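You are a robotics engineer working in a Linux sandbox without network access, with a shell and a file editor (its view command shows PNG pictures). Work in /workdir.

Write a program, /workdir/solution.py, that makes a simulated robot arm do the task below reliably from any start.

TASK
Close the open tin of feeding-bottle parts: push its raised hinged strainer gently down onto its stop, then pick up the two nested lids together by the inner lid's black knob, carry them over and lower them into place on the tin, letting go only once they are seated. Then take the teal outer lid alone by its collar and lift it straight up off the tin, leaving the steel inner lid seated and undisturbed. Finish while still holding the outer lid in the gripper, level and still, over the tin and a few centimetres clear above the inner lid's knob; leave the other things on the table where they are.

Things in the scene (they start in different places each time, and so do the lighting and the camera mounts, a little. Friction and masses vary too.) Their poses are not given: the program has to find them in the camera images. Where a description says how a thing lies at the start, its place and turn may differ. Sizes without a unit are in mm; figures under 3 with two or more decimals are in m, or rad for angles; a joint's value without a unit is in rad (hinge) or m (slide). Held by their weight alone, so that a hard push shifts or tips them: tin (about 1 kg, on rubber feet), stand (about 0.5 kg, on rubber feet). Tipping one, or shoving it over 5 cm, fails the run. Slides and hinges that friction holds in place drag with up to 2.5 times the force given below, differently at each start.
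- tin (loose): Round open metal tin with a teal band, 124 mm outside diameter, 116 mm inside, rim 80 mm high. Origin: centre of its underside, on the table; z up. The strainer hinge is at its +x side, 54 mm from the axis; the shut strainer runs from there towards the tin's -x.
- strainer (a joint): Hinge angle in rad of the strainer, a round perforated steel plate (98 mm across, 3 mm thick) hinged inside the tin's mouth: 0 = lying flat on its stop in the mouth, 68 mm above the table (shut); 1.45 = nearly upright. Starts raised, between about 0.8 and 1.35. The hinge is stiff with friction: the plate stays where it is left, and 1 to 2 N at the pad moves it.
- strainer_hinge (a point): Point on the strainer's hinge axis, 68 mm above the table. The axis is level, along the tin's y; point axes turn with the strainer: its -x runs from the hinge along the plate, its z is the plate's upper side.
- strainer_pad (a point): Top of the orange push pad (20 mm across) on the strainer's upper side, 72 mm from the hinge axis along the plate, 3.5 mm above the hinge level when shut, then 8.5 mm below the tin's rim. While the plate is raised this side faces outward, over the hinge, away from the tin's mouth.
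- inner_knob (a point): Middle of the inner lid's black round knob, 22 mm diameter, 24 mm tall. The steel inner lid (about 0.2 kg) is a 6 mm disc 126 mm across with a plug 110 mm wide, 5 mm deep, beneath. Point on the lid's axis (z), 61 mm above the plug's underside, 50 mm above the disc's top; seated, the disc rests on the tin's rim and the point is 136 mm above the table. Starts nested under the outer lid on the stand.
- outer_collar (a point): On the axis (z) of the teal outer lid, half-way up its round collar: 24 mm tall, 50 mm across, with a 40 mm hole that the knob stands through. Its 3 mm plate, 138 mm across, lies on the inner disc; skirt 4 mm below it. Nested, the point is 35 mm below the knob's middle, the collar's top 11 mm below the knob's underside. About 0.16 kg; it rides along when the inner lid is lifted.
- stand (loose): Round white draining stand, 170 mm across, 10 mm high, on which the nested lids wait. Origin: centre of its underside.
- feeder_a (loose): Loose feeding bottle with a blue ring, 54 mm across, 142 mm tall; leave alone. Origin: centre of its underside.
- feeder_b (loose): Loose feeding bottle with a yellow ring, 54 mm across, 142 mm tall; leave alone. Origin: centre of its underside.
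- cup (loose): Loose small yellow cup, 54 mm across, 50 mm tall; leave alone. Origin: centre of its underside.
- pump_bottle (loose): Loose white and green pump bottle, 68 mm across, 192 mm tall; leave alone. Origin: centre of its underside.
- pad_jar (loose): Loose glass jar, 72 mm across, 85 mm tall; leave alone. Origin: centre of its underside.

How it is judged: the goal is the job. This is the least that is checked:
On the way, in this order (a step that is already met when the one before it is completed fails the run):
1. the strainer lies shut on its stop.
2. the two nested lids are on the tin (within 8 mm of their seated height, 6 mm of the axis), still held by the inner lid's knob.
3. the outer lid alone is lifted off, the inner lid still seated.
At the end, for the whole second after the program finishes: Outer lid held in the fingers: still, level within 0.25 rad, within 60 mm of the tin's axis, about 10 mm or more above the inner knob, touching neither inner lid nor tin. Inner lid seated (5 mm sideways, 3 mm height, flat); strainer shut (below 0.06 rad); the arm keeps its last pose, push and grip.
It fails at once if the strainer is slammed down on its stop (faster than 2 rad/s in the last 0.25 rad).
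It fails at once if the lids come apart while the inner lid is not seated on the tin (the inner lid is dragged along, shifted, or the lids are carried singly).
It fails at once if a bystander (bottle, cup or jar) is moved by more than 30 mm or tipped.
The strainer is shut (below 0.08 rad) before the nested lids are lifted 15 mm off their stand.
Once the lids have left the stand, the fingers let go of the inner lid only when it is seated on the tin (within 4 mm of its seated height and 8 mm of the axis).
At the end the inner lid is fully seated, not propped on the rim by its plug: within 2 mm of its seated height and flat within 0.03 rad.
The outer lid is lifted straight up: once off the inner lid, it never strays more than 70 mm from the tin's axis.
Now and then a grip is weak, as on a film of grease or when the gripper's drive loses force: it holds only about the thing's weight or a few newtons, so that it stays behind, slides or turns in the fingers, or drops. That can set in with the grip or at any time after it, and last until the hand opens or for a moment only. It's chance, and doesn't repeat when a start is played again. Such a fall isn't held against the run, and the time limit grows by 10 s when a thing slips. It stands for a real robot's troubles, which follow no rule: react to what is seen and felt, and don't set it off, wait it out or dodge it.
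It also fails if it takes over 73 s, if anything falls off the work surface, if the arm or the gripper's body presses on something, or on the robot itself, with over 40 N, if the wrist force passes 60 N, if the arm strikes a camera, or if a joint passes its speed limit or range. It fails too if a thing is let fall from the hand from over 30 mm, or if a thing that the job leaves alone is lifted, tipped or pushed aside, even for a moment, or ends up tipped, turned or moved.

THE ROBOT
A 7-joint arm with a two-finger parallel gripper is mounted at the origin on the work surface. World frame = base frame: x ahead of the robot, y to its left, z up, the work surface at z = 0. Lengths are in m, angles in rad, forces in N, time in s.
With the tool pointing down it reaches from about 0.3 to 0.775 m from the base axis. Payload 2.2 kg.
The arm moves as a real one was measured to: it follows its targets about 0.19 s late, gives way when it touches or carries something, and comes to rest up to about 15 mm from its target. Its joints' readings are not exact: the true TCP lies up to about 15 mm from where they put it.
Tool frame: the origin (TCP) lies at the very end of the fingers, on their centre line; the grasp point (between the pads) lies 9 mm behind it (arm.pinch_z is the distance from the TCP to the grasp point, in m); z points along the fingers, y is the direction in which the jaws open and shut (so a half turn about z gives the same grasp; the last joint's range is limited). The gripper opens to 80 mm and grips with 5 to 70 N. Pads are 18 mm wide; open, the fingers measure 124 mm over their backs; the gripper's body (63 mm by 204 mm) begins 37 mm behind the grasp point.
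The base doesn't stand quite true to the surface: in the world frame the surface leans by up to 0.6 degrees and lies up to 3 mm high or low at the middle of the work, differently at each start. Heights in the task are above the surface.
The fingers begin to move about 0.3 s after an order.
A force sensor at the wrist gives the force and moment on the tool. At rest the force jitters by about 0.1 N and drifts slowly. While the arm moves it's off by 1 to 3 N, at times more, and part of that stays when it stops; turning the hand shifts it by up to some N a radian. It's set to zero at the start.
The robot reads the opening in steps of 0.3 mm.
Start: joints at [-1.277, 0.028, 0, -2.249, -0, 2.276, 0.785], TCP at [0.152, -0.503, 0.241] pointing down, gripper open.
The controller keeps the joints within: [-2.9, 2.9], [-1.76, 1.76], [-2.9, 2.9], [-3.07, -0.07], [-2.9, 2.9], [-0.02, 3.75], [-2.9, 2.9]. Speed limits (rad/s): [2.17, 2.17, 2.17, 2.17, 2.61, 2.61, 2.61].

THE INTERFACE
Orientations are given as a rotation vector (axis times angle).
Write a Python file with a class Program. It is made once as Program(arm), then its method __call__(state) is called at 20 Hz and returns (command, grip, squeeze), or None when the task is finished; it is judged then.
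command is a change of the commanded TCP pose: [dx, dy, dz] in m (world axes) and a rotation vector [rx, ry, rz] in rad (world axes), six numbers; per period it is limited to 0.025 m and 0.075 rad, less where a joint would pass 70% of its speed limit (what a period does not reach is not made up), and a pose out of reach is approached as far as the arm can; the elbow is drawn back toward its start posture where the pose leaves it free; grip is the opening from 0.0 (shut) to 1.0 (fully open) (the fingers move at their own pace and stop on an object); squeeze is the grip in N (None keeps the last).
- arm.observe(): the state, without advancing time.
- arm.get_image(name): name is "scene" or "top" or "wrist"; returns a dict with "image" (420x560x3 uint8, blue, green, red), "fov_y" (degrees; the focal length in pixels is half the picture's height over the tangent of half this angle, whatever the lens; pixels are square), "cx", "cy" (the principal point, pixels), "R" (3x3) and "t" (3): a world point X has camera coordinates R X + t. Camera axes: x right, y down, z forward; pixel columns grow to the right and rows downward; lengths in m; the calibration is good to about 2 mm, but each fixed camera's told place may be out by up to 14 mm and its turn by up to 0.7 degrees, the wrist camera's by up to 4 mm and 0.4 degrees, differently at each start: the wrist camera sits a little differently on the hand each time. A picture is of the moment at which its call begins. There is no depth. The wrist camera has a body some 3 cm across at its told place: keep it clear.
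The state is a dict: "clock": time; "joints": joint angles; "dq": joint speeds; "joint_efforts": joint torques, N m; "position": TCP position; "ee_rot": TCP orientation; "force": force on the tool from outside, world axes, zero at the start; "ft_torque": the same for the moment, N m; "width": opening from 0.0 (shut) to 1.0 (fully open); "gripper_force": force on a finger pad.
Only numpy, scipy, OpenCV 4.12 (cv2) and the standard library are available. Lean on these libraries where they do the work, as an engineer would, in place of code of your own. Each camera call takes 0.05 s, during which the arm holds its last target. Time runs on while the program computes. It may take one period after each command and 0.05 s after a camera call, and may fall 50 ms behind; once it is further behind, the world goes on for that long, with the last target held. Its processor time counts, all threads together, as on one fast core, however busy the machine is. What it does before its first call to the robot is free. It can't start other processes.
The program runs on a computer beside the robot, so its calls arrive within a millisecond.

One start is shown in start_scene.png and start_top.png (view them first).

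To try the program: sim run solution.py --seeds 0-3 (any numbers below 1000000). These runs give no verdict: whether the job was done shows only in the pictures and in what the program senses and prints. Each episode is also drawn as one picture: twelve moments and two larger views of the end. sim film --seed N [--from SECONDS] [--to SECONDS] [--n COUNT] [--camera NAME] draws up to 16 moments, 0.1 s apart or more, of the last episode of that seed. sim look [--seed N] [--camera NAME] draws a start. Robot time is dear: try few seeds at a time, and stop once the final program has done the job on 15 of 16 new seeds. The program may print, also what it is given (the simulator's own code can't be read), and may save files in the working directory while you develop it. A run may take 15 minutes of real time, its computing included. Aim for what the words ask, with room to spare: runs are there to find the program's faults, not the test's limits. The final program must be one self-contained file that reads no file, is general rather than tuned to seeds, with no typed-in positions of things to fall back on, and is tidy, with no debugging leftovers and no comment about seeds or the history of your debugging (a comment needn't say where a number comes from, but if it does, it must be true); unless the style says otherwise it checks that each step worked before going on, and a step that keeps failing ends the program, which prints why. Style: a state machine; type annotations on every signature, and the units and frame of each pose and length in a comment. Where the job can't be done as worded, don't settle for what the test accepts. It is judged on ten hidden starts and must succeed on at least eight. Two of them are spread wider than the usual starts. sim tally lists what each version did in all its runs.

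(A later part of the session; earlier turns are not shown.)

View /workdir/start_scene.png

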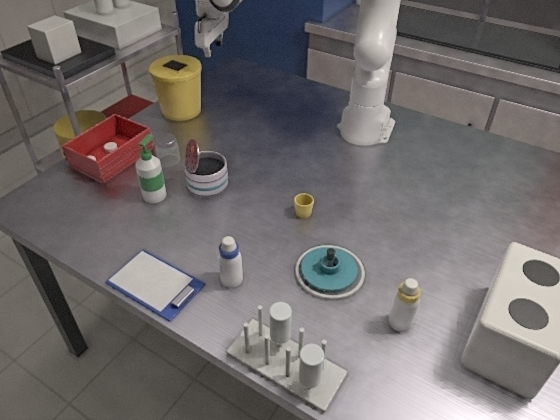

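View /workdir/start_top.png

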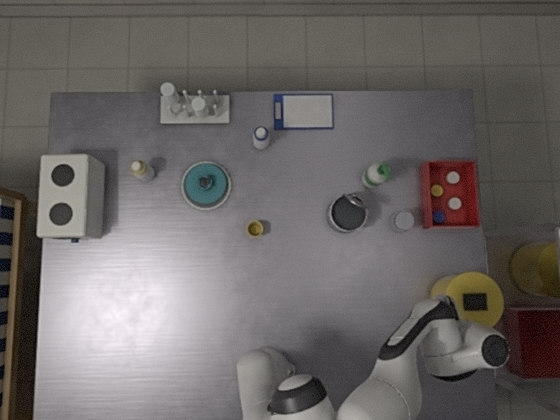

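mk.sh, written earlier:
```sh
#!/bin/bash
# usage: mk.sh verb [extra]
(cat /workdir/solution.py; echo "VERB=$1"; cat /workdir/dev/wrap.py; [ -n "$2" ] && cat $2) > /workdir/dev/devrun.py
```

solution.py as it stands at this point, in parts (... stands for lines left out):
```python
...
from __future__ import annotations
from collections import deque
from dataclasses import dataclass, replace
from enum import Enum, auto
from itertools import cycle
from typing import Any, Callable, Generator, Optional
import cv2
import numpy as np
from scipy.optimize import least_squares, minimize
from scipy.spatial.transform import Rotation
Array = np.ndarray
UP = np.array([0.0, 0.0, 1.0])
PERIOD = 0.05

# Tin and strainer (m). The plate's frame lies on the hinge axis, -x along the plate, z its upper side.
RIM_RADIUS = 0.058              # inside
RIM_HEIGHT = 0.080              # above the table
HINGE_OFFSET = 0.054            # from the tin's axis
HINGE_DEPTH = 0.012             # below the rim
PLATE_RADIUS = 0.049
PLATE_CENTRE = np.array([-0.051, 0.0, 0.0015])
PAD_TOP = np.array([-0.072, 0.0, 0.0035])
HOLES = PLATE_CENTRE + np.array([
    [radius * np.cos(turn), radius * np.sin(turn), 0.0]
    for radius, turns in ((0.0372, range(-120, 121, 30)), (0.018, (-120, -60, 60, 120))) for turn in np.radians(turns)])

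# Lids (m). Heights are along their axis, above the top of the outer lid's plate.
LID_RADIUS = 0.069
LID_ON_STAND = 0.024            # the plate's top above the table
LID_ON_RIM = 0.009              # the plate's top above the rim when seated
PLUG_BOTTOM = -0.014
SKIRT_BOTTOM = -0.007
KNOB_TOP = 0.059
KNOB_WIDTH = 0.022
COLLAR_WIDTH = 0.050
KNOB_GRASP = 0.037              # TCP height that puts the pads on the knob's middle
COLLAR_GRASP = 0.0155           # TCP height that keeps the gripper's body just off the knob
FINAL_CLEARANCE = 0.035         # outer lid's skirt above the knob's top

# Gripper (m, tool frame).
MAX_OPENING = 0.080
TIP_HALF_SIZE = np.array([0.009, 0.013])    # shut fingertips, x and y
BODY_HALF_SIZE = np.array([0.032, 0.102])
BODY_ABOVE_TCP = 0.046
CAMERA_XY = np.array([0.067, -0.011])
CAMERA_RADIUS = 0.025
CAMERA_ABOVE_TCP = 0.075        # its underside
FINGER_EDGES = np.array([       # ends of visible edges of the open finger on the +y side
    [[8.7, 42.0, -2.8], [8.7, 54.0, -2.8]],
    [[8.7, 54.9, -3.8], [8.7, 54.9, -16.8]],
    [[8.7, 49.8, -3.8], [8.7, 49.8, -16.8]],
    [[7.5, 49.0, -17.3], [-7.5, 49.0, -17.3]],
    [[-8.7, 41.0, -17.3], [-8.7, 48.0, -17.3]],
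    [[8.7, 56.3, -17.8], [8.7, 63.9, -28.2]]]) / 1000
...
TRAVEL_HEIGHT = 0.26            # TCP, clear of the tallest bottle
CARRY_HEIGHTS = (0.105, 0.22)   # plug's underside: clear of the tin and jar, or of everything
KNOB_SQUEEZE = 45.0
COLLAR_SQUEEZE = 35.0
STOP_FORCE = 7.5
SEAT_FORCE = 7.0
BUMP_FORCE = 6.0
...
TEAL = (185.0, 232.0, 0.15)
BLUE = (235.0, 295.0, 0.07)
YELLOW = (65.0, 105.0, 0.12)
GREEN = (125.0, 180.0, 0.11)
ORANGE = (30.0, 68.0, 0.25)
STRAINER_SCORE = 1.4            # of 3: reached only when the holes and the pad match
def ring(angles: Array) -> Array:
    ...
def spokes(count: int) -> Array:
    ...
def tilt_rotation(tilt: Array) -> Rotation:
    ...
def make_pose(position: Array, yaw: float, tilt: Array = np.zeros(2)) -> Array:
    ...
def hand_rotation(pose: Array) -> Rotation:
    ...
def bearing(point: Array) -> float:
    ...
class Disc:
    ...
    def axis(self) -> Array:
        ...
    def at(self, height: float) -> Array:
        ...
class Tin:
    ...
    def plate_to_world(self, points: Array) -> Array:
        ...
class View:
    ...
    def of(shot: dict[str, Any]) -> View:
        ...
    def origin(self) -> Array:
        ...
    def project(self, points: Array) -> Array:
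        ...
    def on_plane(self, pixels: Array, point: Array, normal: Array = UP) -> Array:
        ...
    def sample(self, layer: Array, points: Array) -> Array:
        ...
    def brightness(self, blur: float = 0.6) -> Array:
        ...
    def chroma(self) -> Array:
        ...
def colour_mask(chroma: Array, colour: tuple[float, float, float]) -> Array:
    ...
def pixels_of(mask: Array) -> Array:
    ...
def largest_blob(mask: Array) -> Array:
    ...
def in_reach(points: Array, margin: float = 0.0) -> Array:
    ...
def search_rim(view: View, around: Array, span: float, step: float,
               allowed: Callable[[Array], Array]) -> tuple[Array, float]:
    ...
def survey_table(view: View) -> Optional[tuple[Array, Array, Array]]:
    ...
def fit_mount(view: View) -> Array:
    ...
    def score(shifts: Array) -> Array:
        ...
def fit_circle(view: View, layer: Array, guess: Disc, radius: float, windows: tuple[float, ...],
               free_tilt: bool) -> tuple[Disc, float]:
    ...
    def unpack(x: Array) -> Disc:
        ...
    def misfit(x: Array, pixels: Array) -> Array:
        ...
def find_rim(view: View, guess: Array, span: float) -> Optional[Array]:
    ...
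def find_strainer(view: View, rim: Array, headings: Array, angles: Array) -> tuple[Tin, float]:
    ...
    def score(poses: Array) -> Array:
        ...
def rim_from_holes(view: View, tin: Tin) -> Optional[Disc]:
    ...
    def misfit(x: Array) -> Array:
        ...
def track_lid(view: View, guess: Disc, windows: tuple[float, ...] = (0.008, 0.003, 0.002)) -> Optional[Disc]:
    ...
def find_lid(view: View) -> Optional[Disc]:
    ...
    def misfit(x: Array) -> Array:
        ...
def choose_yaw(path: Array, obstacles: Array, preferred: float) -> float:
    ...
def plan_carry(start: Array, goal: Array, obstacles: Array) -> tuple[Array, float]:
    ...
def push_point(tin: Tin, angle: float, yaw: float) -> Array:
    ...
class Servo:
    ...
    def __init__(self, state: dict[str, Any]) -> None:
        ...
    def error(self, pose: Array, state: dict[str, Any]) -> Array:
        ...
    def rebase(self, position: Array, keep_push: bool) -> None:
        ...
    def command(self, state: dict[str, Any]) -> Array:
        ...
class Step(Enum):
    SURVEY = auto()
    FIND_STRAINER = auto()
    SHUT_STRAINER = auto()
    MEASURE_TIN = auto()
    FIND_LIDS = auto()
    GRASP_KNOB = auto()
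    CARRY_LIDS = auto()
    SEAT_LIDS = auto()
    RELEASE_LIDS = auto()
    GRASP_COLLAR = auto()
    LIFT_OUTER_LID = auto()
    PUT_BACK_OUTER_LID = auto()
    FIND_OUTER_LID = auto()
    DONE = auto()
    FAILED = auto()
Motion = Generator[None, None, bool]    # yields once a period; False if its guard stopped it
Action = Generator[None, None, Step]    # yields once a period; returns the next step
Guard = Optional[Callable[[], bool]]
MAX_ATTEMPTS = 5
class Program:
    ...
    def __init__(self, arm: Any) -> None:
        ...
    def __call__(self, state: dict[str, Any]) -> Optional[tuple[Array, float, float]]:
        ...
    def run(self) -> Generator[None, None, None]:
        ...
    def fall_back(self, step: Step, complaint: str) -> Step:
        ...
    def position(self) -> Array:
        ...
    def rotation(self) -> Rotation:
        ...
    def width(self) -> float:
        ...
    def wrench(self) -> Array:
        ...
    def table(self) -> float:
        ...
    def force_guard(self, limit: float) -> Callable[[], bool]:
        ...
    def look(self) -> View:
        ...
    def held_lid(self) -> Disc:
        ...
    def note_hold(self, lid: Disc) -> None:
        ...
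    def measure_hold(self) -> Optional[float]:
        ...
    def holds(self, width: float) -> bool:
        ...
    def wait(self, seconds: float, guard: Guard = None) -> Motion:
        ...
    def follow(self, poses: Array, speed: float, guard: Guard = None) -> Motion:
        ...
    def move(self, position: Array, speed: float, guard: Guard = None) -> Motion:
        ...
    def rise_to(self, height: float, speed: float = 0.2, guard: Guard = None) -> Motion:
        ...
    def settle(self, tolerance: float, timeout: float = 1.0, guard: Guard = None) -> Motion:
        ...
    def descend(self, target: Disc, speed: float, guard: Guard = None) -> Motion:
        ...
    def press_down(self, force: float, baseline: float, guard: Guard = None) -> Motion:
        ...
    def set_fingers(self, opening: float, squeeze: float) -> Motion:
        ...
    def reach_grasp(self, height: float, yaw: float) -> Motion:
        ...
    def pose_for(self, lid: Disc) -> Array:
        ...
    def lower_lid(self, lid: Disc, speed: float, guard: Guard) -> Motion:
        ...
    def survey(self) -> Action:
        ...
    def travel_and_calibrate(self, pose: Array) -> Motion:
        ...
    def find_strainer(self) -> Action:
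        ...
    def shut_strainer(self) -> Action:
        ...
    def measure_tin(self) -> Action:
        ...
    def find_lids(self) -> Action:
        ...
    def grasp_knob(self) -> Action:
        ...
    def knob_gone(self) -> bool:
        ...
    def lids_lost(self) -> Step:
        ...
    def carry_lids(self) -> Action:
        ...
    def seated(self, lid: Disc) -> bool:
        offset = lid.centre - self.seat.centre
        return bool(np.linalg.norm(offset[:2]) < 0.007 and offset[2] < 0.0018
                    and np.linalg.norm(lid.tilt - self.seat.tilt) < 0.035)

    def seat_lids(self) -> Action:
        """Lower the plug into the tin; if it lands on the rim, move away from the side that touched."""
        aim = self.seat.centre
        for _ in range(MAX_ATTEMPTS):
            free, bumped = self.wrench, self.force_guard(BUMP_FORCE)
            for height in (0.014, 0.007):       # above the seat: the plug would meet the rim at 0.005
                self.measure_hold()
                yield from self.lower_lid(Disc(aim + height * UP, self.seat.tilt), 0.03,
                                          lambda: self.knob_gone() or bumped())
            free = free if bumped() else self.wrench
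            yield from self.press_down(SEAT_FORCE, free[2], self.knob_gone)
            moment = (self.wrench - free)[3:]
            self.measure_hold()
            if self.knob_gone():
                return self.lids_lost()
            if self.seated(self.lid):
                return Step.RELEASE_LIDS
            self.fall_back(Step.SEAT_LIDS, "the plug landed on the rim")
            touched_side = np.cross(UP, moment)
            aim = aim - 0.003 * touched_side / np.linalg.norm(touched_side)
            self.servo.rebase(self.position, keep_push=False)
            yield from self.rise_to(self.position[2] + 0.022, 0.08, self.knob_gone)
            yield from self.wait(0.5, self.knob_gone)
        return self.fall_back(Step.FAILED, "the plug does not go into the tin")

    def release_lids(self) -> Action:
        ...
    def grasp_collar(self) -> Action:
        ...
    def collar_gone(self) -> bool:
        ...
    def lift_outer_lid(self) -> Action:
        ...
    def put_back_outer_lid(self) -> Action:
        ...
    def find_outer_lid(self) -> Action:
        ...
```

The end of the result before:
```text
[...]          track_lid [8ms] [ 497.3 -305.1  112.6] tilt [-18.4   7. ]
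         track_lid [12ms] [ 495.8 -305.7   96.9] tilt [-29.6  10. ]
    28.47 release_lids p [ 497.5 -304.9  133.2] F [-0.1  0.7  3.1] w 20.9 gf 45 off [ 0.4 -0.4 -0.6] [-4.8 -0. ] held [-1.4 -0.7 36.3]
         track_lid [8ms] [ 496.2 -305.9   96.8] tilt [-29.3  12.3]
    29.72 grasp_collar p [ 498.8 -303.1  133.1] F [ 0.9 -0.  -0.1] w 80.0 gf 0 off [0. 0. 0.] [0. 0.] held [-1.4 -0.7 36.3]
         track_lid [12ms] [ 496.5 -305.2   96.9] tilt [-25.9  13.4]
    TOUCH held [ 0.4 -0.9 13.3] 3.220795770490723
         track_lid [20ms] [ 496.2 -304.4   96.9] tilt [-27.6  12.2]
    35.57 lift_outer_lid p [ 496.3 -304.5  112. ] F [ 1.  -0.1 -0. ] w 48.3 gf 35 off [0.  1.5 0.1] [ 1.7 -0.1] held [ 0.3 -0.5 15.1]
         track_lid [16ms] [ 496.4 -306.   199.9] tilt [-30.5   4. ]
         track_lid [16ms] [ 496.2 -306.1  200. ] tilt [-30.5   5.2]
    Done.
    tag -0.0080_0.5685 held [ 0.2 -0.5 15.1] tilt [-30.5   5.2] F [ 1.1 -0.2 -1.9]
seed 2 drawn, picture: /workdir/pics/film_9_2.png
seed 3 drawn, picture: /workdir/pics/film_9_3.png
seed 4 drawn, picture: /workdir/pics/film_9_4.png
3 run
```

```bash
cd /workdir; python3 - <<'E'
s=open('solution.py').read()
s=s.replace("[-0.051, 0.0, 0.0015]","[-0.052, 0.0, 0.0015]").replace("(0.0372,","(0.03735,").replace("COLLAR_GRASP = 0.0155","COLLAR_GRASP = 0.0162")
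s=s.replace("offset[2] < 0.0018","offset[2] < 0.0015").replace("self.seat.tilt) < 0.035","self.seat.tilt) < 0.028")
open('solution.py','w').write(s)
E
cat > dev/x_f1.py <<'E'
class Program(Program):
    n=0
    def seat_lids(s):
        true=s.seat;ll=s.lower_lid
        off=np.r_[.0055*np.array([np.cos(true.centre[1]*300),np.sin(true.centre[1]*300)]),0];print('OFFSET',off*1e3)
        s.lower_lid=lambda l,a,b:ll(Disc(l.centre+off,l.tilt),a,b)
        pd=s.press_down
        def p(*a):
            f=s.wrench;r=yield from pd(*a);print('  pressed',r,(s.wrench-f)[:3],'side',np.cross(UP,(s.wrench-f)[3:])*100,'seat',s.seat.centre*1e3);return r
        s.press_down=p
        r=yield from super().seat_lids()
        s.lower_lid=ll
        return r
    def lift_outer_lid(s):
        r=yield from super().lift_outer_lid()
        s.n+=1
        return Step.PUT_BACK_OUTER_LID if s.n==1 else r
E
dev/mk.sh 1 dev/x_f1.py; sim run dev/devrun.py --seeds 5-6 | grep -v -e choose_yaw -e find_rim
```

```text
seed 5: ran (51.22 s, 0.07 s of it while the program computed)
  peaks (forces smoothed over 0.04 s; joint_speed as a share of its limit): {'wrist_N': 10.58, 'joint_speed': 0.24}
  printed:
    0.00 survey p [ 152.2 -502.8  242. ] F [0. 0. 0.] w 80.0 gf 0 off [0. 0. 0.] [0. 0.] held [0. 0. 0.]
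    0.27 find_strainer p [ 152.2 -502.9  242. ] F [ 0.1 -0.1  0.1] w 80.0 gf 0 off [621.  181.1  24. ] [0. 0.] held [0. 0. 0.]
         fit_mount [100ms] [-3.  -2.4 -1. ]
         find_strainer [60ms] h -0.49 a 0.980 s 2.80
    3.12 shut_strainer p [ 544.8 -224.9  259.7] F [ 0.  -0.6 -0. ] w 80.0 gf 0 off [623.3 164.   26.3] [0. 0.] held [0. 0. 0.]
         find_strainer [24ms] h -0.49 a 0.981 s 2.80
    9.12 measure_tin p [ 513.2 -221.6   72.9] F [-5.   1.8  8. ] w 0.5 gf 4 off [623.3 164.   26.3] [0. 0.] held [0. 0. 0.]
         find_strainer [20ms] h -0.48 a 0.002 s 2.92
         rim_from_holes [12ms] [ 530.2 -226.1   81.3] tilt [-15.6   0.5]
    12.07 find_lids p [ 529.7 -229.9  128.5] F [-0.2 -0.4  0.1] w 80.0 gf 0 off [ 93.2 389.9 -64. ] [15.6 -0.5] held [0. 0. 0.]
         track_lid [8ms] [630.1 174.2  27.6] tilt [-28.  -18.1]
         find_lid [40ms] [630.1 174.2  27.6] tilt [-28.  -18.1]
    14.92 grasp_knob p [621.5 167.8 231.2] F [-0.2 -0.4  0.2] w 80.0 gf 0 off [ 99.9 400.1 -62.7] [-12.4 -18.5] held [0. 0. 0.]
         track_lid [12ms] [628.4 179.   28.6] tilt [-17.6 -12.5]
         track_lid [20ms] [627.7 180.6  28.9] tilt [-15.5 -11.8]
    19.37 carry_lids p [628.7 179.9  65.2] F [-0.5 -0.6  0.6] w 20.9 gf 45 off [ 97.5 406.5 -61.4] [  0.1 -12.3] held [-1.9 -0.5 36.2]
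         plan_carry [40ms] (array([579.1, -23.1]), 0.105)
         track_lid [12ms] [633.1 182.  114.7] tilt [-14.  -28.2]
    23.22 seat_lids p [ 520.3 -227.8  161.1] F [-0.6 -0.9 -3.9] w 20.9 gf 45 off [102.9 407.9  24.4] [  1.6 -28.7] held [-2.  -0.4 36.2]
    OFFSET [1.3 5.4 0. ]
         track_lid [4ms] [ 518.4 -226.9  124.7] tilt [-10.   16.5]
         track_lid [12ms] [ 533.1 -219.6  105.5] tilt [-8.8 -3.1]
      pressed True [-1.1  0.1  7.3] side [-20.8  34.4   0. ] seat [ 530.2 -225.9   90.3]
         track_lid [8ms] [ 533.5 -221.4   94.1] tilt [-0.9  0.7]
    26.8 s: the plug landed on the rim
         track_lid [20ms] [ 534.9 -223.1  114.2] tilt [-14.   2.]
         track_lid [8ms] [ 532.6 -222.9  105.4] tilt [-16.5   0.8]
      pressed True [-3.7 -0.4  7. ] side [-86.8 -13.5   0. ] seat [ 530.2 -225.9   90.3]
         track_lid [16ms] [ 532.3 -224.8   90.1] tilt [-15.8   8.4]
    31.97 release_lids p [ 534.  -225.4  126.4] F [-3.6 -0.5  3.2] w 20.9 gf 45 off [ 2.1  1.1 -0.2] [-0.2  7.9] held [-2.3 -0.2 36.3]
         track_lid [12ms] [ 532.1 -225.1   90.1] tilt [-17.2   5.1]
    33.22 grasp_collar p [ 534.6 -224.3  126.4] F [-0.1 -0.6  0.1] w 80.0 gf 0 off [0. 0. 0.] [0. 0.] held [-2.3 -0.2 36.3]
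         track_lid [20ms] [ 532.2 -224.8   90.2] tilt [-18.2   3. ]
    35.62 lift_outer_lid p [ 532.1 -224.7  105.7] F [-0.3 -0.2 -0. ] w 48.3 gf 35 off [0.  0.3 0.1] [-1.1 -2.1] held [-0.  -0.2 15.4]
         track_lid [16ms] [ 532.3 -225.4  193.3] tilt [-20.    1.5]
         track_lid [24ms] [ 532.1 -225.4  193.3] tilt [-19.5   3.4]
    38.37 put_back_outer_lid p [ 532.1 -225.3  208.8] F [-0.  -0.4 -2. ] w 48.3 gf 35 off [ -0.   -0.3 103.2] [-2.4 -1.7] held [-0.  -0.2 15.5]
    40.77 find_outer_lid p [ 531.9 -225.4  106.8] F [-0.1 -0.5 -1.7] w 48.3 gf 35 off [ -0.   -0.3 103.2] [-2.4 -1.7] held [-0.  -0.2 15.5]
         track_lid [12ms] [ 530.7 -229.4   89.6] tilt [-19.2   7.9]
         find_lid [56ms] [ 530.7 -229.4   89.6] tilt [-19.2   7.9]
    43.02 grasp_collar p [ 532.1 -224.9  211.9] F [-0.1 -0.3 -0.1] w 80.0 gf 0 off [-1.4 -4.3 -0.5] [-2.1  2.8] held [-0.  -0.2 15.5]
         track_lid [16ms] [ 531.1 -227.9   89.8] tilt [-18.2   6.8]
         track_lid [16ms] [ 531.3 -226.8   90.2] tilt [-17.4   3.3]
    47.12 lift_outer_lid p [ 531.8 -227.   105.5] F [-0.3 -0.4  0.1] w 48.3 gf 35 off [-0.9 -1.7  0.1] [-0.2 -1.8] held [-0.6 -0.2 15.3]
         track_lid [19ms] [ 532.5 -225.   193.3] tilt [-16.4   4.1]
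         track_lid [8ms] [ 532.4 -224.9  193.4] tilt [-17.1   4.8]
    Done.
    tag -0.0237_0.5506 held [-0.6 -0.2 15.4] tilt [-17.1   4.8] F [-0.3 -0.5 -1.9]
seed 6: ran (51.88 s, 0.13 s of it while the program computed)
  peaks (forces smoothed over 0.04 s; joint_speed as a share of its limit): {'wrist_N': 10.88, 'joint_speed': 0.51}
  printed:
    0.00 survey p [ 152.1 -502.9  242. ] F [0. 0. 0.] w 80.0 gf 0 off [0. 0. 0.] [0. 0.] held [0. 0. 0.]
    0.33 find_strainer p [ 152.1 -502.9  242. ] F [-0.1 -0.1  0.1] w 80.0 gf 0 off [ 477.4 -113.4   24. ] [0. 0.] held [0. 0. 0.]
         fit_mount [80ms] [ 0.  -2.6  3.4]
         find_strainer [88ms] h -0.26 a 0.790 s 2.82
    3.88 shut_strainer p [636.1  78.8 258.8] F [-1.2 -0.3 -0. ] w 80.0 gf 0 off [ 486.5 -124.3   31. ] [0. 0.] held [0. 0. 0.]
         find_strainer [16ms] h -0.28 a 0.802 s 2.56
    10.38 measure_tin p [606.8  72.3  77.9] F [-6.  -1.7  8.2] w 0.5 gf 4 off [ 486.5 -124.3   31. ] [0. 0.] held [0. 0. 0.]
         find_strainer [24ms] h -0.32 a -0.011 s 2.90
         rim_from_holes [16ms] [620.7  73.8  86.6] tilt [-24.9  -4.2]
    13.33 find_lids p [621.8  69.2 133.6] F [-0.1 -1.6 -0. ] w 80.0 gf 0 off [-134.2 -198.3  -64.6] [24.9  4.2] held [0. 0. 0.]
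         track_lid [12ms] [ 481.3 -122.7   29.3] tilt [-27.   1.]
         find_lid [64ms] [ 481.3 -122.7   29.3] tilt [-27.   1.]
    15.68 grasp_knob p [ 484.6 -126.1  237.1] F [-0.3 -1.4  0.1] w 80.0 gf 0 off [-139.4 -196.7  -66.3] [-2.   5.3] held [0. 0. 0.]
         track_lid [16ms] [ 482.3 -116.5   29.9] tilt [-20.8  -3. ]
         track_lid [12ms] [ 481.9 -115.5   30.1] tilt [-21.7  -5.8]
    19.83 carry_lids p [ 482.7 -115.5   66.7] F [-0.2 -1.2  0.5] w 20.9 gf 45 off [-138.7 -189.5  -65.5] [ 3.2 -1.6] held [ 1.2  0.1 36.6]
         plan_carry [24ms] (array([389.9,  97.1]), 0.105)
         track_lid [8ms] [ 488.3 -116.   118.7] tilt [-19.1 -19. ]
    23.98 seat_lids p [613.4  75.6 162. ] F [ 0.1 -1.5 -4.6] w 20.9 gf 45 off [-132.4 -190.    23.1] [  5.8 -14.7] held [ 1.2  0.1 36.7]
    OFFSET [-5.4 -1.2  0. ]
         track_lid [16ms] [612.8  75.6 125.2] tilt [-22.2  -9. ]
         track_lid [8ms] [617.4  71.6 110.6] tilt [-34.1  -7.8]
      pressed True [-0.8 -0.   7.1] side [-50.9 -22.    0. ] seat [620.7  74.   95.6]
         track_lid [12ms] [615.2  72.8  99.5] tilt [-24.8   9.9]
    27.6 s: the plug landed on the rim
         track_lid [12ms] [616.4  72.7 118.7] tilt [-26.2  -4.5]
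         track_lid [12ms] [618.7  74.2 110.6] tilt [-25.1  -2.9]
      pressed True [-1.2  0.1  7. ] side [-25.2  -7.2   0. ] seat [620.7  74.   95.6]
         track_lid [12ms] [620.1  74.1  95.5] tilt [-28.9 -13.9]
    32.93 release_lids p [620.6  74.4 132.2] F [-1.7 -1.2  2.8] w 20.9 gf 45 off [-0.5  0.1 -0.1] [-4.  -9.7] held [ 0.9  0.1 36.7]
         track_lid [16ms] [620.4  74.1  95.5] tilt [-25.9 -10.7]
    34.18 grasp_collar p [620.9  73.1 132.2] F [-0.2 -1.4  0.4] w 80.0 gf 0 off [0. 0. 0.] [0. 0.] held [ 0.9  0.1 36.7]
         track_lid [8ms] [619.8  74.5  95.7] tilt [-25.   -9.2]
    36.23 lift_outer_lid p [620.4  74.4 111.7] F [-0.8 -1.2  1.1] w 48.0 gf 35 off [-0.5  0.4  0.2] [0.9 1.5] held [ 1.  -0.  15.9]
         track_lid [8ms] [620.8  74.  198.6] tilt [-27.  -13.1]
         track_lid [12ms] [620.7  74.  198.7] tilt [-26.8 -12.8]
    38.98 put_back_outer_lid p [621.2  73.9 214.7] F [-0.4 -1.3 -1.9] w 48.0 gf 35 off [  0.3  -0.1 103.1] [-0.9 -2.1] held [ 0.9 -0.  16. ]
    41.43 find_outer_lid p [621.   73.8 112.5] F [-0.3 -1.4 -1.9] w 48.0 gf 35 off [  0.3  -0.1 103.1] [-0.9 -2.1] held [ 0.9 -0.  16. ]
         track_lid [12ms] [621.6  69.6  95.2] tilt [-27.8 -11.6]
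         find_lid [64ms] [621.6  69.6  95.2] tilt [-27.8 -11.6]
    43.68 grasp_collar p [619.8  73.8 217.1] F [-0.2 -1.3 -0.2] w 80.0 gf 0 off [ 1.2 -4.5 -0.3] [-1.9 -0.9] held [ 0.9 -0.  16. ]
         track_lid [16ms] [621.1  71.2  95.3] tilt [-26.2 -10.6]
         track_lid [28ms] [619.   72.1  95.7] tilt [-25.1  -9.6]
    47.78 lift_outer_lid p [620.4  71.3 111.1] F [-0.1 -1.5 -0.1] w 48.0 gf 35 off [-1.3 -1.9  0.2] [0.9 1.1] held [ 2.  -0.  15.3]
         track_lid [24ms] [620.6  74.3 198.6] tilt [-27.2 -12.4]
         track_lid [12ms] [620.5  74.3 198.6] tilt [-27.3 -11.8]
    Done.
    tag -0.0457_0.5710 held [ 1.9  0.  15.4] tilt [-27.3 -11.8] F [-0.2 -1.1 -2.1]
seed 5 drawn, picture: /workdir/pics/film_11_5.png
seed 6 drawn, picture: /workdir/pics/film_11_6.png
2 run
```

```bash
cd /workdir; python3 - <<'E'
s=open('solution.py').read()
s=s.replace("moment = (self.wrench - free)[3:]","load = self.wrench - free")
s=s.replace("touched_side = np.cross(UP, moment)","touched_side = np.cross(UP, load[3:] + np.cross(SENSOR_ABOVE_PLUG * UP, load[:3]))")
s=s.replace("FINGER_EDGES = np","SENSOR_ABOVE_PLUG = 0.21        # force sensor, with the knob held\nFINGER_EDGES = np")
open('solution.py','w').write(s)
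E
cat > dev/x_f2.py <<'E'
class Program(Program):
    t1=None;t2=None
    def __call__(s,st):
        r=super().__call__(st)
        if r is None:return r
        mode=int(abs(s.pics[0][2]['t'][1])*1e4)%3 if s.pics else 0
        d=np.linalg.norm((s.position-s.seat.centre)[:2])
        if s.t1 is None and s.cur in('carry_lids','seat_lids') and d<DIST[mode]: s.t1=st['clock'];print('DROP',mode,s.position*1e3)
        if s.t2 is None and s.cur=='lift_outer_lid' and s.position[2]>s.seat.centre[2]+[.06,.11,.095][mode]: s.t2=st['clock'];print('DROP2')
        if s.t1 and st['clock']<s.t1+.3: return r[0],.4,r[2]
        if s.t2 and st['clock']<s.t2+.3: return r[0],.75,r[2]
        return r
DIST=[.24,.16,.06]
E
dev/mk.sh 0 dev/x_f2.py; sim run dev/devrun.py --seeds 7-10 | grep -v -e choose_yaw -e find_rim
```

```text
seed 7: ran (44.31 s, 0.21 s of it while the program computed)
  peaks (forces smoothed over 0.04 s; joint_speed as a share of its limit): {'wrist_N': 9.6, 'joint_speed': 0.43}
  printed:
    0.00 survey p [ 152.2 -502.8  242. ] F [0. 0. 0.] w 80.0 gf 0 off [0. 0. 0.] [0. 0.] held [0. 0. 0.]
    0.29 find_strainer p [ 152.2 -502.8  242. ] F [-0.1 -0.  -0.1] w 80.0 gf 0 off [496.3 -82.6  24. ] [0. 0.] held [0. 0. 0.]
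         fit_mount [57ms] [-0.6 -0.2  2. ]
         find_strainer [80ms] h -0.69 a 1.304 s 1.51
    3.99 shut_strainer p [615.5 150.4 258.5] F [-0.7  0.1  0.2] w 80.0 gf 0 off [500.4 -94.   28.9] [0. 0.] held [0. 0. 0.]
         find_strainer [16ms] h -0.65 a 1.298 s 2.43
    10.61 measure_tin p [583.9 146.9  78.8] F [-4.5 -0.1  7.7] w 0.5 gf 4 off [500.4 -94.   28.9] [0. 0.] held [0. 0. 0.]
         find_strainer [17ms] h -0.65 a 0.004 s 2.91
         rim_from_holes [7ms] [594.9 142.9  86.9] tilt [-11.4 -19. ]
    13.56 find_lids p [596.9 139.1 132.4] F [-0.1  0.1  0.1] w 80.0 gf 0 off [ -94.3 -237.   -67. ] [11.4 19. ] held [0. 0. 0.]
         find_lid [40ms] [499.5 -92.3  27. ] tilt [-11.9  -7.1]
    15.96 grasp_knob p [497.2 -97.8 236.4] F [-0.3  0.2  0.2] w 80.0 gf 0 off [ -95.3 -235.3  -68.9] [-0.5 11.9] held [0. 0. 0.]
    20.16 carry_lids p [501.1 -86.3  64. ] F [-0.7  0.3  0.4] w 20.9 gf 45 off [ -93.8 -228.9  -68.4] [ 5.6 13.6] held [-0.6 -0.2 36.5]
         plan_carry [24ms] (array([547.7,  28.2]), 0.105)
    DROP 1 [525.3   0.7 168.8]
    23.1 s: the lids slipped out of the fingers
    23.11 find_lids p [588.8 146.9 171.7] F [-0.3  0.8 -0.3] w 11.6 gf 0 off [ -5.9   3.9 -65.3] [11.4 19. ] held [-0.6 -0.2 36.5]
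         find_lid [76ms] None
         find_lid [56ms] [518.8   5.5  48.9] tilt [-348.2  154.4]
    25.51 grasp_knob p [583.  145.2 380.3] F [-0.2  0.1  0.4] w 80.0 gf 0 off [ -75.9 -137.5  -47. ] [-336.8  173.4] held [-0.6 -0.2 36.5]
    29.1 s: the hand met something on its way to the knob
    29.06 find_lids p [529.   33.4  92.9] F [-0.4  0.7  7. ] w 50.0 gf 3 off [ -78.3 -129.1  -51.1] [-339.1  194.7] held [-0.6 -0.2 36.5]
         find_lid [81ms] [514.2  10.7  42.8] tilt [-338.9  196.9]
    31.06 grasp_knob p [513.5  12.5 237.6] F [-0.2 -0.2 -0. ] w 80.0 gf 0 off [ -80.5 -132.3  -53.1] [-327.5  215.9] held [-0.6 -0.2 36.5]
    33.7 s: the hand met something on its way to the knob
    33.71 find_lids p [528.   32.8  93.2] F [-0.5  0.8  6.5] w 50.0 gf 3 off [ -78.3 -129.2  -51.3] [-342.5  195.7] held [-0.6 -0.2 36.5]
         find_lid [60ms] [514.3  10.7  42.7] tilt [-335.7  200.1]
    35.71 grasp_knob p [513.5  12.5 237.6] F [-0.5  0.   0.2] w 80.0 gf 0 off [ -80.5 -132.3  -53.2] [-324.2  219. ] held [-0.6 -0.2 36.5]
    38.4 s: the hand met something on its way to the knob
    38.36 find_lids p [528.  33.  93.] F [-0.4  1.2  7. ] w 50.0 gf 3 off [ -78.3 -129.4  -51.5] [-347.   197.3] held [-0.6 -0.2 36.5]
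         find_lid [56ms] [514.3  10.6  42.6] tilt [-336.   197.2]
    40.36 grasp_knob p [513.4  12.3 237.6] F [-0.5 -0.3  0.1] w 80.0 gf 0 off [ -80.5 -132.4  -53.3] [-324.6  216.2] held [-0.6 -0.2 36.5]
    43.0 s: the hand met something on its way to the knob
    Giving up at FIND_LIDS: the hand met something on its way to the knob
    tag -0.0197_0.5627 held [-0.6 -0.2 36.5] tilt [-358.6  173.5] F [-0.5  0.7  6.6]
seed 8: ran (49.52 s, 0.07 s of it while the program computed)
  peaks (forces smoothed over 0.04 s; joint_speed as a share of its limit): {'wrist_N': 11.26, 'joint_speed': 0.37}
  printed:
    0.00 survey p [ 152.1 -502.9  242. ] F [0. 0. 0.] w 80.0 gf 0 off [0. 0. 0.] [0. 0.] held [0. 0. 0.]
    0.20 find_strainer p [ 152.2 -502.9  242. ] F [ 0.1 -0.1  0. ] w 80.0 gf 0 off [ 608.1 -108.8   24. ] [0. 0.] held [0. 0. 0.]
         fit_mount [52ms] [0.8 0.2 1.8]
         find_strainer [80ms] h 0.74 a 0.936 s 2.80
    3.95 shut_strainer p [483.9 263.  257.6] F [ 1.9  0.5 -0.1] w 80.0 gf 0 off [ 618.6 -112.2   28.6] [0. 0.] held [0. 0. 0.]
         find_strainer [16ms] h 0.75 a 0.939 s 2.79
    9.52 measure_tin p [461.3 240.9  75. ] F [-4.  -2.7  7.6] w 0.5 gf 4 off [ 618.6 -112.2   28.6] [0. 0.] held [0. 0. 0.]
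         find_strainer [12ms] h 0.65 a -0.009 s 2.88
         rim_from_holes [8ms] [470.7 255.1  83.4] tilt [-17.4 -18.3]
    12.47 find_lids p [475.  252.2 131.9] F [1.6 0.6 0.4] w 80.0 gf 0 off [ 148.  -367.4  -63.8] [17.4 18.3] held [0. 0. 0.]
         find_lid [56ms] [ 611.3 -114.9   27. ] tilt [-38.2 -18.7]
    15.27 grasp_knob p [ 616.9 -115.4  233.4] F [ 1.9  1.1 -0.2] w 80.0 gf 0 off [ 140.8 -370.2  -65.4] [-20.9  -0.3] held [0. 0. 0.]
    19.62 carry_lids p [ 612.7 -108.    64.3] F [0.9 1.2 1.2] w 20.6 gf 45 off [ 142.8 -363.6  -64.5] [-10.9  10.7] held [ 0.9 -0.2 36.5]
         plan_carry [27ms] (array([541.1,  73.6]), 0.105)
    DROP 2 [486.3 204.2 162.3]
    23.37 seat_lids p [465.4 258.1 167.1] F [1.5 1.  0.1] w 31.9 gf 0 off [ 148.5 -364.2   24.9] [-13.5  -6.3] held [ 0.9 -0.1 36.6]
    23.5 s: the lids slipped out of the fingers
    23.47 find_lids p [468.3 255.4 167.5] F [1.5 1.  0.1] w 25.9 gf 0 off [ -2.3   0.2 -63.8] [17.4 18.3] held [-3.2 -3.2 72.3]
         find_lid [64ms] [466.1 252.3  94.8] tilt [-12.5  46.7]
    24.57 grasp_knob p [467.6 250.2 237.1] F [2.1 0.7 0.4] w 70.7 gf 0 off [-4.4 -2.9  2.4] [ 4.8 65. ] held [-3.2 -3.2 72.3]
    28.32 carry_lids p [466.7 257.1 131.7] F [1.3 1.1 0.3] w 20.9 gf 45 off [-5.   0.3  2.7] [ 3.9 78.1] held [-0.3  1.4 36.6]
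         plan_carry [28ms] (array([469. , 254.6]), 0.105)
    29.52 seat_lids p [469.9 255.9 160.6] F [ 1.5  0.8 -4. ] w 20.9 gf 45 off [-1.  -3.8 15.7] [ 5.9 79.8] held [-0.4  1.3 37.2]
    33.72 release_lids p [470.4 257.9 129.6] F [0.4 0.1 3.3] w 20.9 gf 45 off [1.6 0.9 0. ] [0.6 1.3] held [-0.8  1.1 37.2]
    34.97 grasp_collar p [471.6 256.2 129.6] F [1.4 0.8 0.2] w 80.0 gf 0 off [0. 0. 0.] [0. 0.] held [-0.8  1.1 37.2]
    36.97 lift_outer_lid p [471.7 256.9 109. ] F [1.8 0.8 0.1] w 49.3 gf 35 off [-0.4  0.4  0.1] [-0.6 -0.2] held [ 0.1  0.1 16.6]
    DROP2
         find_lid [55ms] [475.7 253.5  92.2] tilt [-14.5 -24.8]
    39.5 s: the outer lid slipped out of the fingers
    39.52 find_outer_lid p [472.9 256.1 215.1] F [ 1.5  0.8 -0.2] w 34.4 gf 0 off [ 3.3 -2.6 -0.2] [-1.3 -8.9] held [  0.6   1.3 123. ]
         find_lid [75ms] [475.7 253.5  92. ] tilt [-16.6 -25.2]
    41.37 grasp_collar p [472.4 255.8 214.2] F [ 1.5  0.8 -0.3] w 80.0 gf 0 off [ 3.3 -2.6 -0.3] [-2.  -7.5] held [  0.6   1.3 123. ]
    45.42 lift_outer_lid p [474.1 255.7 108.1] F [1.6 0.8 0.1] w 49.3 gf 35 off [ 2.2 -0.5  0.1] [-0.2  0.2] held [ 0.2 -0.1 15.7]
    Done.
    tag -0.0342_0.5568 held [ 0.2 -0.  15.7] tilt [-19.8 -21.6] F [ 1.6  0.9 -1.5]
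seed 9: ran (61.68 s, 0.07 s of it while the program computed)
  peaks (forces smoothed over 0.04 s; joint_speed as a share of its limit): {'wrist_N': 10.42, 'joint_speed': 0.4}
  printed:
    0.00 survey p [ 152.1 -502.9  242. ] F [0. 0. 0.] w 80.0 gf 0 off [0. 0. 0.] [0. 0.] held [0. 0. 0.]
    0.28 find_strainer p [ 152.1 -502.9  242. ] F [-0.1 -0.   0. ] w 80.0 gf 0 off [ 613.2 -256.1   24. ] [0. 0.] held [0. 0. 0.]
         fit_mount [76ms] [-0.2 -3.   2. ]
         find_strainer [76ms] h 0.70 a 0.976 s 2.80
    4.47 shut_strainer p [663.9 150.4 257.1] F [-0.5  0.9 -0.1] w 80.0 gf 0 off [ 609.4 -276.2   27.4] [0. 0.] held [0. 0. 0.]
         find_strainer [11ms] h 0.71 a 0.973 s 2.73
    10.53 measure_tin p [622.6 117.6  74.4] F [-6.4 -0.7  7.3] w 0.5 gf 4 off [ 609.4 -276.2   27.4] [0. 0.] held [0. 0. 0.]
         find_strainer [16ms] h 0.65 a -0.003 s 2.83
         rim_from_holes [8ms] [633.2 130.6  82.4] tilt [-23.1 -14.7]
    13.47 find_lids p [636.6 127.7 130.6] F [-1.   0.4 -0.2] w 80.0 gf 0 off [ -23.6 -407.   -64. ] [23.1 14.7] held [0. 0. 0.]
         find_lid [56ms] [ 600.7 -277.9   27.5] tilt [-40.8  -1.9]
    16.32 grasp_knob p [ 605.3 -277.5  233.1] F [-1.   0.3 -0. ] w 80.0 gf 0 off [ -32.3 -408.7  -63.9] [-17.7  12.8] held [0. 0. 0.]
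    20.73 carry_lids p [ 603.6 -272.6   64.9] F [-1.7  0.9  0.9] w 20.9 gf 45 off [ -29.3 -403.   -63.1] [-10.2  21.3] held [ 1.5 -0.3 36.6]
         plan_carry [28ms] (array([617.8, -70.7]), 0.105)
    DROP 0 [614.2 -98.1 160.2]
    24.0 s: the lids slipped out of the fingers
    23.98 find_lids p [619.3  85.8 169.8] F [-0.4  0.7 -0.4] w 11.6 gf 0 off [-13.8 -45.  -63.9] [23.1 14.7] held [ 1.5 -0.2 36.6]
         find_lid [44ms] [624.6  -5.6  18.3] tilt [-32.6 -12.4]
    25.68 grasp_knob p [622.4  85.9 233.7] F [-0.3  0.2 -0. ] w 80.0 gf 0 off [  -8.4 -136.4  -73.1] [-9.4  2.3] held [ 1.5 -0.2 36.6]
    30.12 carry_lids p [621.4   0.1  52.9] F [-0.8  0.6  0. ] w 20.9 gf 45 off [ -10.5 -131.8  -75. ] [-2.  13.6] held [ 0.8  0.6 36.5]
         plan_carry [24ms] (array([627.1,  65.6]), 0.105)
    32.77 seat_lids p [625.8 135.6 162. ] F [-0.8  0.8 -3.3] w 20.9 gf 45 off [  -4.  -131.4   25.8] [-1.4 -1.7] held [ 0.8  0.5 36.5]
    36.77 release_lids p [631.5 131.7 127.9] F [-2.5  0.6  3.7] w 20.9 gf 45 off [-0.4 -0.1  0. ] [-2.7  5.5] held [ 0.3  0.5 36.5]
    38.02 grasp_collar p [632.1 130.1 128. ] F [-0.4  0.7 -0.1] w 80.0 gf 0 off [0. 0. 0.] [0. 0.] held [ 0.3  0.5 36.5]
    40.48 lift_outer_lid p [634.5 132.  107.3] F [-0.9  0.3 -0.2] w 49.0 gf 35 off [ 0.2 -0.2  0.2] [ 0.  -4.3] held [-1.8 -0.1 15.6]
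    DROP2
         find_lid [40ms] [633.1 127.   91.4] tilt [-28.8 -11.9]
    42.5 s: the outer lid slipped out of the fingers
    42.48 find_outer_lid p [634.4 132.2 206.3] F [-0.7  0.6 -0.3] w 34.4 gf 0 off [ 0.1 -3.8 -0.1] [-2.6 -1.6] held [ -3.3   0.7 115. ]
         find_lid [60ms] [633.2 126.7  91.2] tilt [-26.  -12.2]
    44.48 grasp_collar p [634.3 132.2 208.6] F [-0.5  0.5 -0.4] w 80.0 gf 0 off [ 0.2 -4.  -0.3] [-1.5 -2.2] held [ -3.3   0.7 115. ]
    48.62 lift_outer_lid p [632.5 128.6 107.1] F [-0.6  0.6 -0.1] w 49.0 gf 35 off [ 0.1 -2.1  0.2] [ 0.  -4.5] held [ 0.6 -0.1 15.4]
    50.1 s: the outer lid slipped out of the fingers
    50.12 find_outer_lid p [632.6 130.1 179.5] F [-1.   0.6 -0.7] w 26.1 gf 0 off [ 1.4 -1.8  0.5] [-5.4  0.7] held [ 1.6 -0.3 87.5]
         find_lid [47ms] [635.8 124.9  90.9] tilt [-28.9 -16.3]
    52.92 grasp_collar p [631.9 129.7 274.6] F [-0.7  0.6 -0.3] w 80.0 gf 0 off [ 2.8 -5.8 -0.5] [-4.4 -6.4] held [ 1.6 -0.3 87.5]
    57.58 lift_outer_lid p [634.8 129.3 107.3] F [-1.1  0.7 -0. ] w 48.0 gf 35 off [ 2.1 -1.6  0.2] [ 0.8 -4.4] held [ 0.2 -0.1 15.6]
    Done.
    tag -0.0102_0.5815 held [ 0.2 -0.1 15.7] tilt [-25.2 -11.1] F [-0.7  0.6 -1.8]
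seed 10: ran (37.12 s, 0.12 s of it while the program computed)
  peaks (forces smoothed over 0.04 s; joint_speed as a share of its limit): {'wrist_N': 8.49, 'joint_speed': 0.27}
  printed:
    0.00 survey p [ 152.1 -502.9  242. ] F [0. 0. 0.] w 80.0 gf 0 off [0. 0. 0.] [0. 0.] held [0. 0. 0.]
    0.25 find_strainer p [ 152.2 -502.9  242. ] F [-0.1 -0.  -0. ] w 80.0 gf 0 off [529.1 101.8  24. ] [0. 0.] held [0. 0. 0.]
         fit_mount [100ms] [ 2.4  1.  -1.2]
         find_strainer [49ms] h -0.80 a 0.853 s 2.77
    3.00 shut_strainer p [ 511.5 -231.1  259.6] F [ 0.1 -0.4  0.1] w 80.0 gf 0 off [537.9  81.3  30.2] [0. 0.] held [0. 0. 0.]
         find_strainer [16ms] h -0.79 a 0.855 s 2.73
    8.72 measure_tin p [ 490.6 -230.9   76.4] F [-3.7 -0.1  7.4] w 0.5 gf 4 off [537.9  81.3  30.2] [0. 0.] held [0. 0. 0.]
         find_strainer [16ms] h -0.84 a -0.006 s 2.89
         rim_from_holes [4ms] [ 503.7 -236.4   84.9] tilt [-17.5   5.6]
    11.67 find_lids p [ 503.3 -240.2  132.2] F [ 0.2 -0.4  0. ] w 80.0 gf 0 off [ 34.1 317.5 -63.8] [17.5 -5.6] held [0. 0. 0.]
         find_lid [36ms] [543.5  86.4  28.9] tilt [-34.6   2.9]
    14.27 grasp_knob p [532.2  85.5 238. ] F [-0.2 -0.1 -0.1] w 80.0 gf 0 off [ 39.8 322.7 -65. ] [-17.2  -2.7] held [0. 0. 0.]
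    18.72 carry_lids p [542.9  91.1  65.7] F [-0.7 -0.6  1.1] w 20.9 gf 45 off [ 37.7 328.  -64.4] [  7.8 -10.5] held [-2.  -0.4 36.2]
         plan_carry [20ms] (array([542.8, -75. ]), 0.105)
    DROP 1 [542.5 -81.  161.8]
    22.0 s: the lids slipped out of the fingers
    22.02 find_lids p [ 498.4 -239.3  168.8] F [-0.2 -1.4 -0.1] w 11.6 gf 0 off [ -5.3  -3.1 -63.9] [17.5 -5.6] held [-2.1 -0.4 36.3]
         find_lid [68ms] [548.1 -53.3  35.9] tilt [ -8.3 -12.8]
    23.07 grasp_knob p [ 501.  -242.9  240.2] F [ 0.1 -0.6  0.4] w 70.7 gf 0 off [ 44.4 183.  -58. ] [  9.2 -18.5] held [-2.1 -0.4 36.3]
    25.7 s: the hand met something on its way to the knob
    25.67 find_lids p [551.  -56.8 115.8] F [ 0.6 -2.1  5.9] w 50.0 gf 3 off [ 44.4 183.  -58. ] [  9.2 -18.5] held [-2.1 -0.4 36.3]
         find_lid [44ms] [554.4 -46.6  35.6] tilt [-2.4 -8.7]
    26.97 grasp_knob p [548.4 -53.9 235.1] F [-0.3 -0.6 -0.1] w 80.0 gf 0 off [ 50.7 189.6 -58.3] [ 15.1 -14.3] held [-2.1 -0.4 36.3]
    29.1 s: the hand met something on its way to the knob
    29.07 find_lids p [556.8 -41.5 117.8] F [ 0.6 -0.9  5.9] w 50.0 gf 4 off [ 50.7 194.2 -58.2] [  3.6 -10.9] held [-2.1 -0.4 36.3]
         find_lid [71ms] [554.3 -46.1  36.2] tilt [-12.5  -4.5]
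    30.37 grasp_knob p [555.9 -42.2 235.3] F [ 0.2 -0.5 -0.1] w 80.0 gf 0 off [ 50.6 190.1 -57.8] [  5.  -10.1] held [-2.1 -0.4 36.3]
    32.5 s: the hand met something on its way to the knob
    32.47 find_lids p [555.7 -42.5 118. ] F [-0.2 -1.8  6.4] w 50.0 gf 4 off [ 50.3 194.8 -58.1] [ 3.6 -8.4] held [-2.1 -0.4 36.3]
         find_lid [60ms] [554.3 -46.1  36.4] tilt [-8.7 -5.9]
    33.77 grasp_knob p [555.4 -43.1 235.3] F [ 0.3 -0.5 -0.1] w 80.0 gf 0 off [ 50.6 190.2 -57.5] [  8.8 -11.5] held [-2.1 -0.4 36.3]
    35.8 s: the hand met something on its way to the knob
    Giving up at FIND_LIDS: the hand met something on its way to the knob
    tag 0.0326_0.5566 held [-2.1 -0.4 36.3] tilt [-13.7  -4.5] F [-0.1 -1.7  6. ]
seed 7 drawn, picture: /workdir/pics/film_15_7.png
seed 8 drawn, picture: /workdir/pics/film_15_8.png
seed 9 drawn, picture: /workdir/pics/film_15_9.png
seed 10 drawn, picture: /workdir/pics/film_15_10.png
4 run
```

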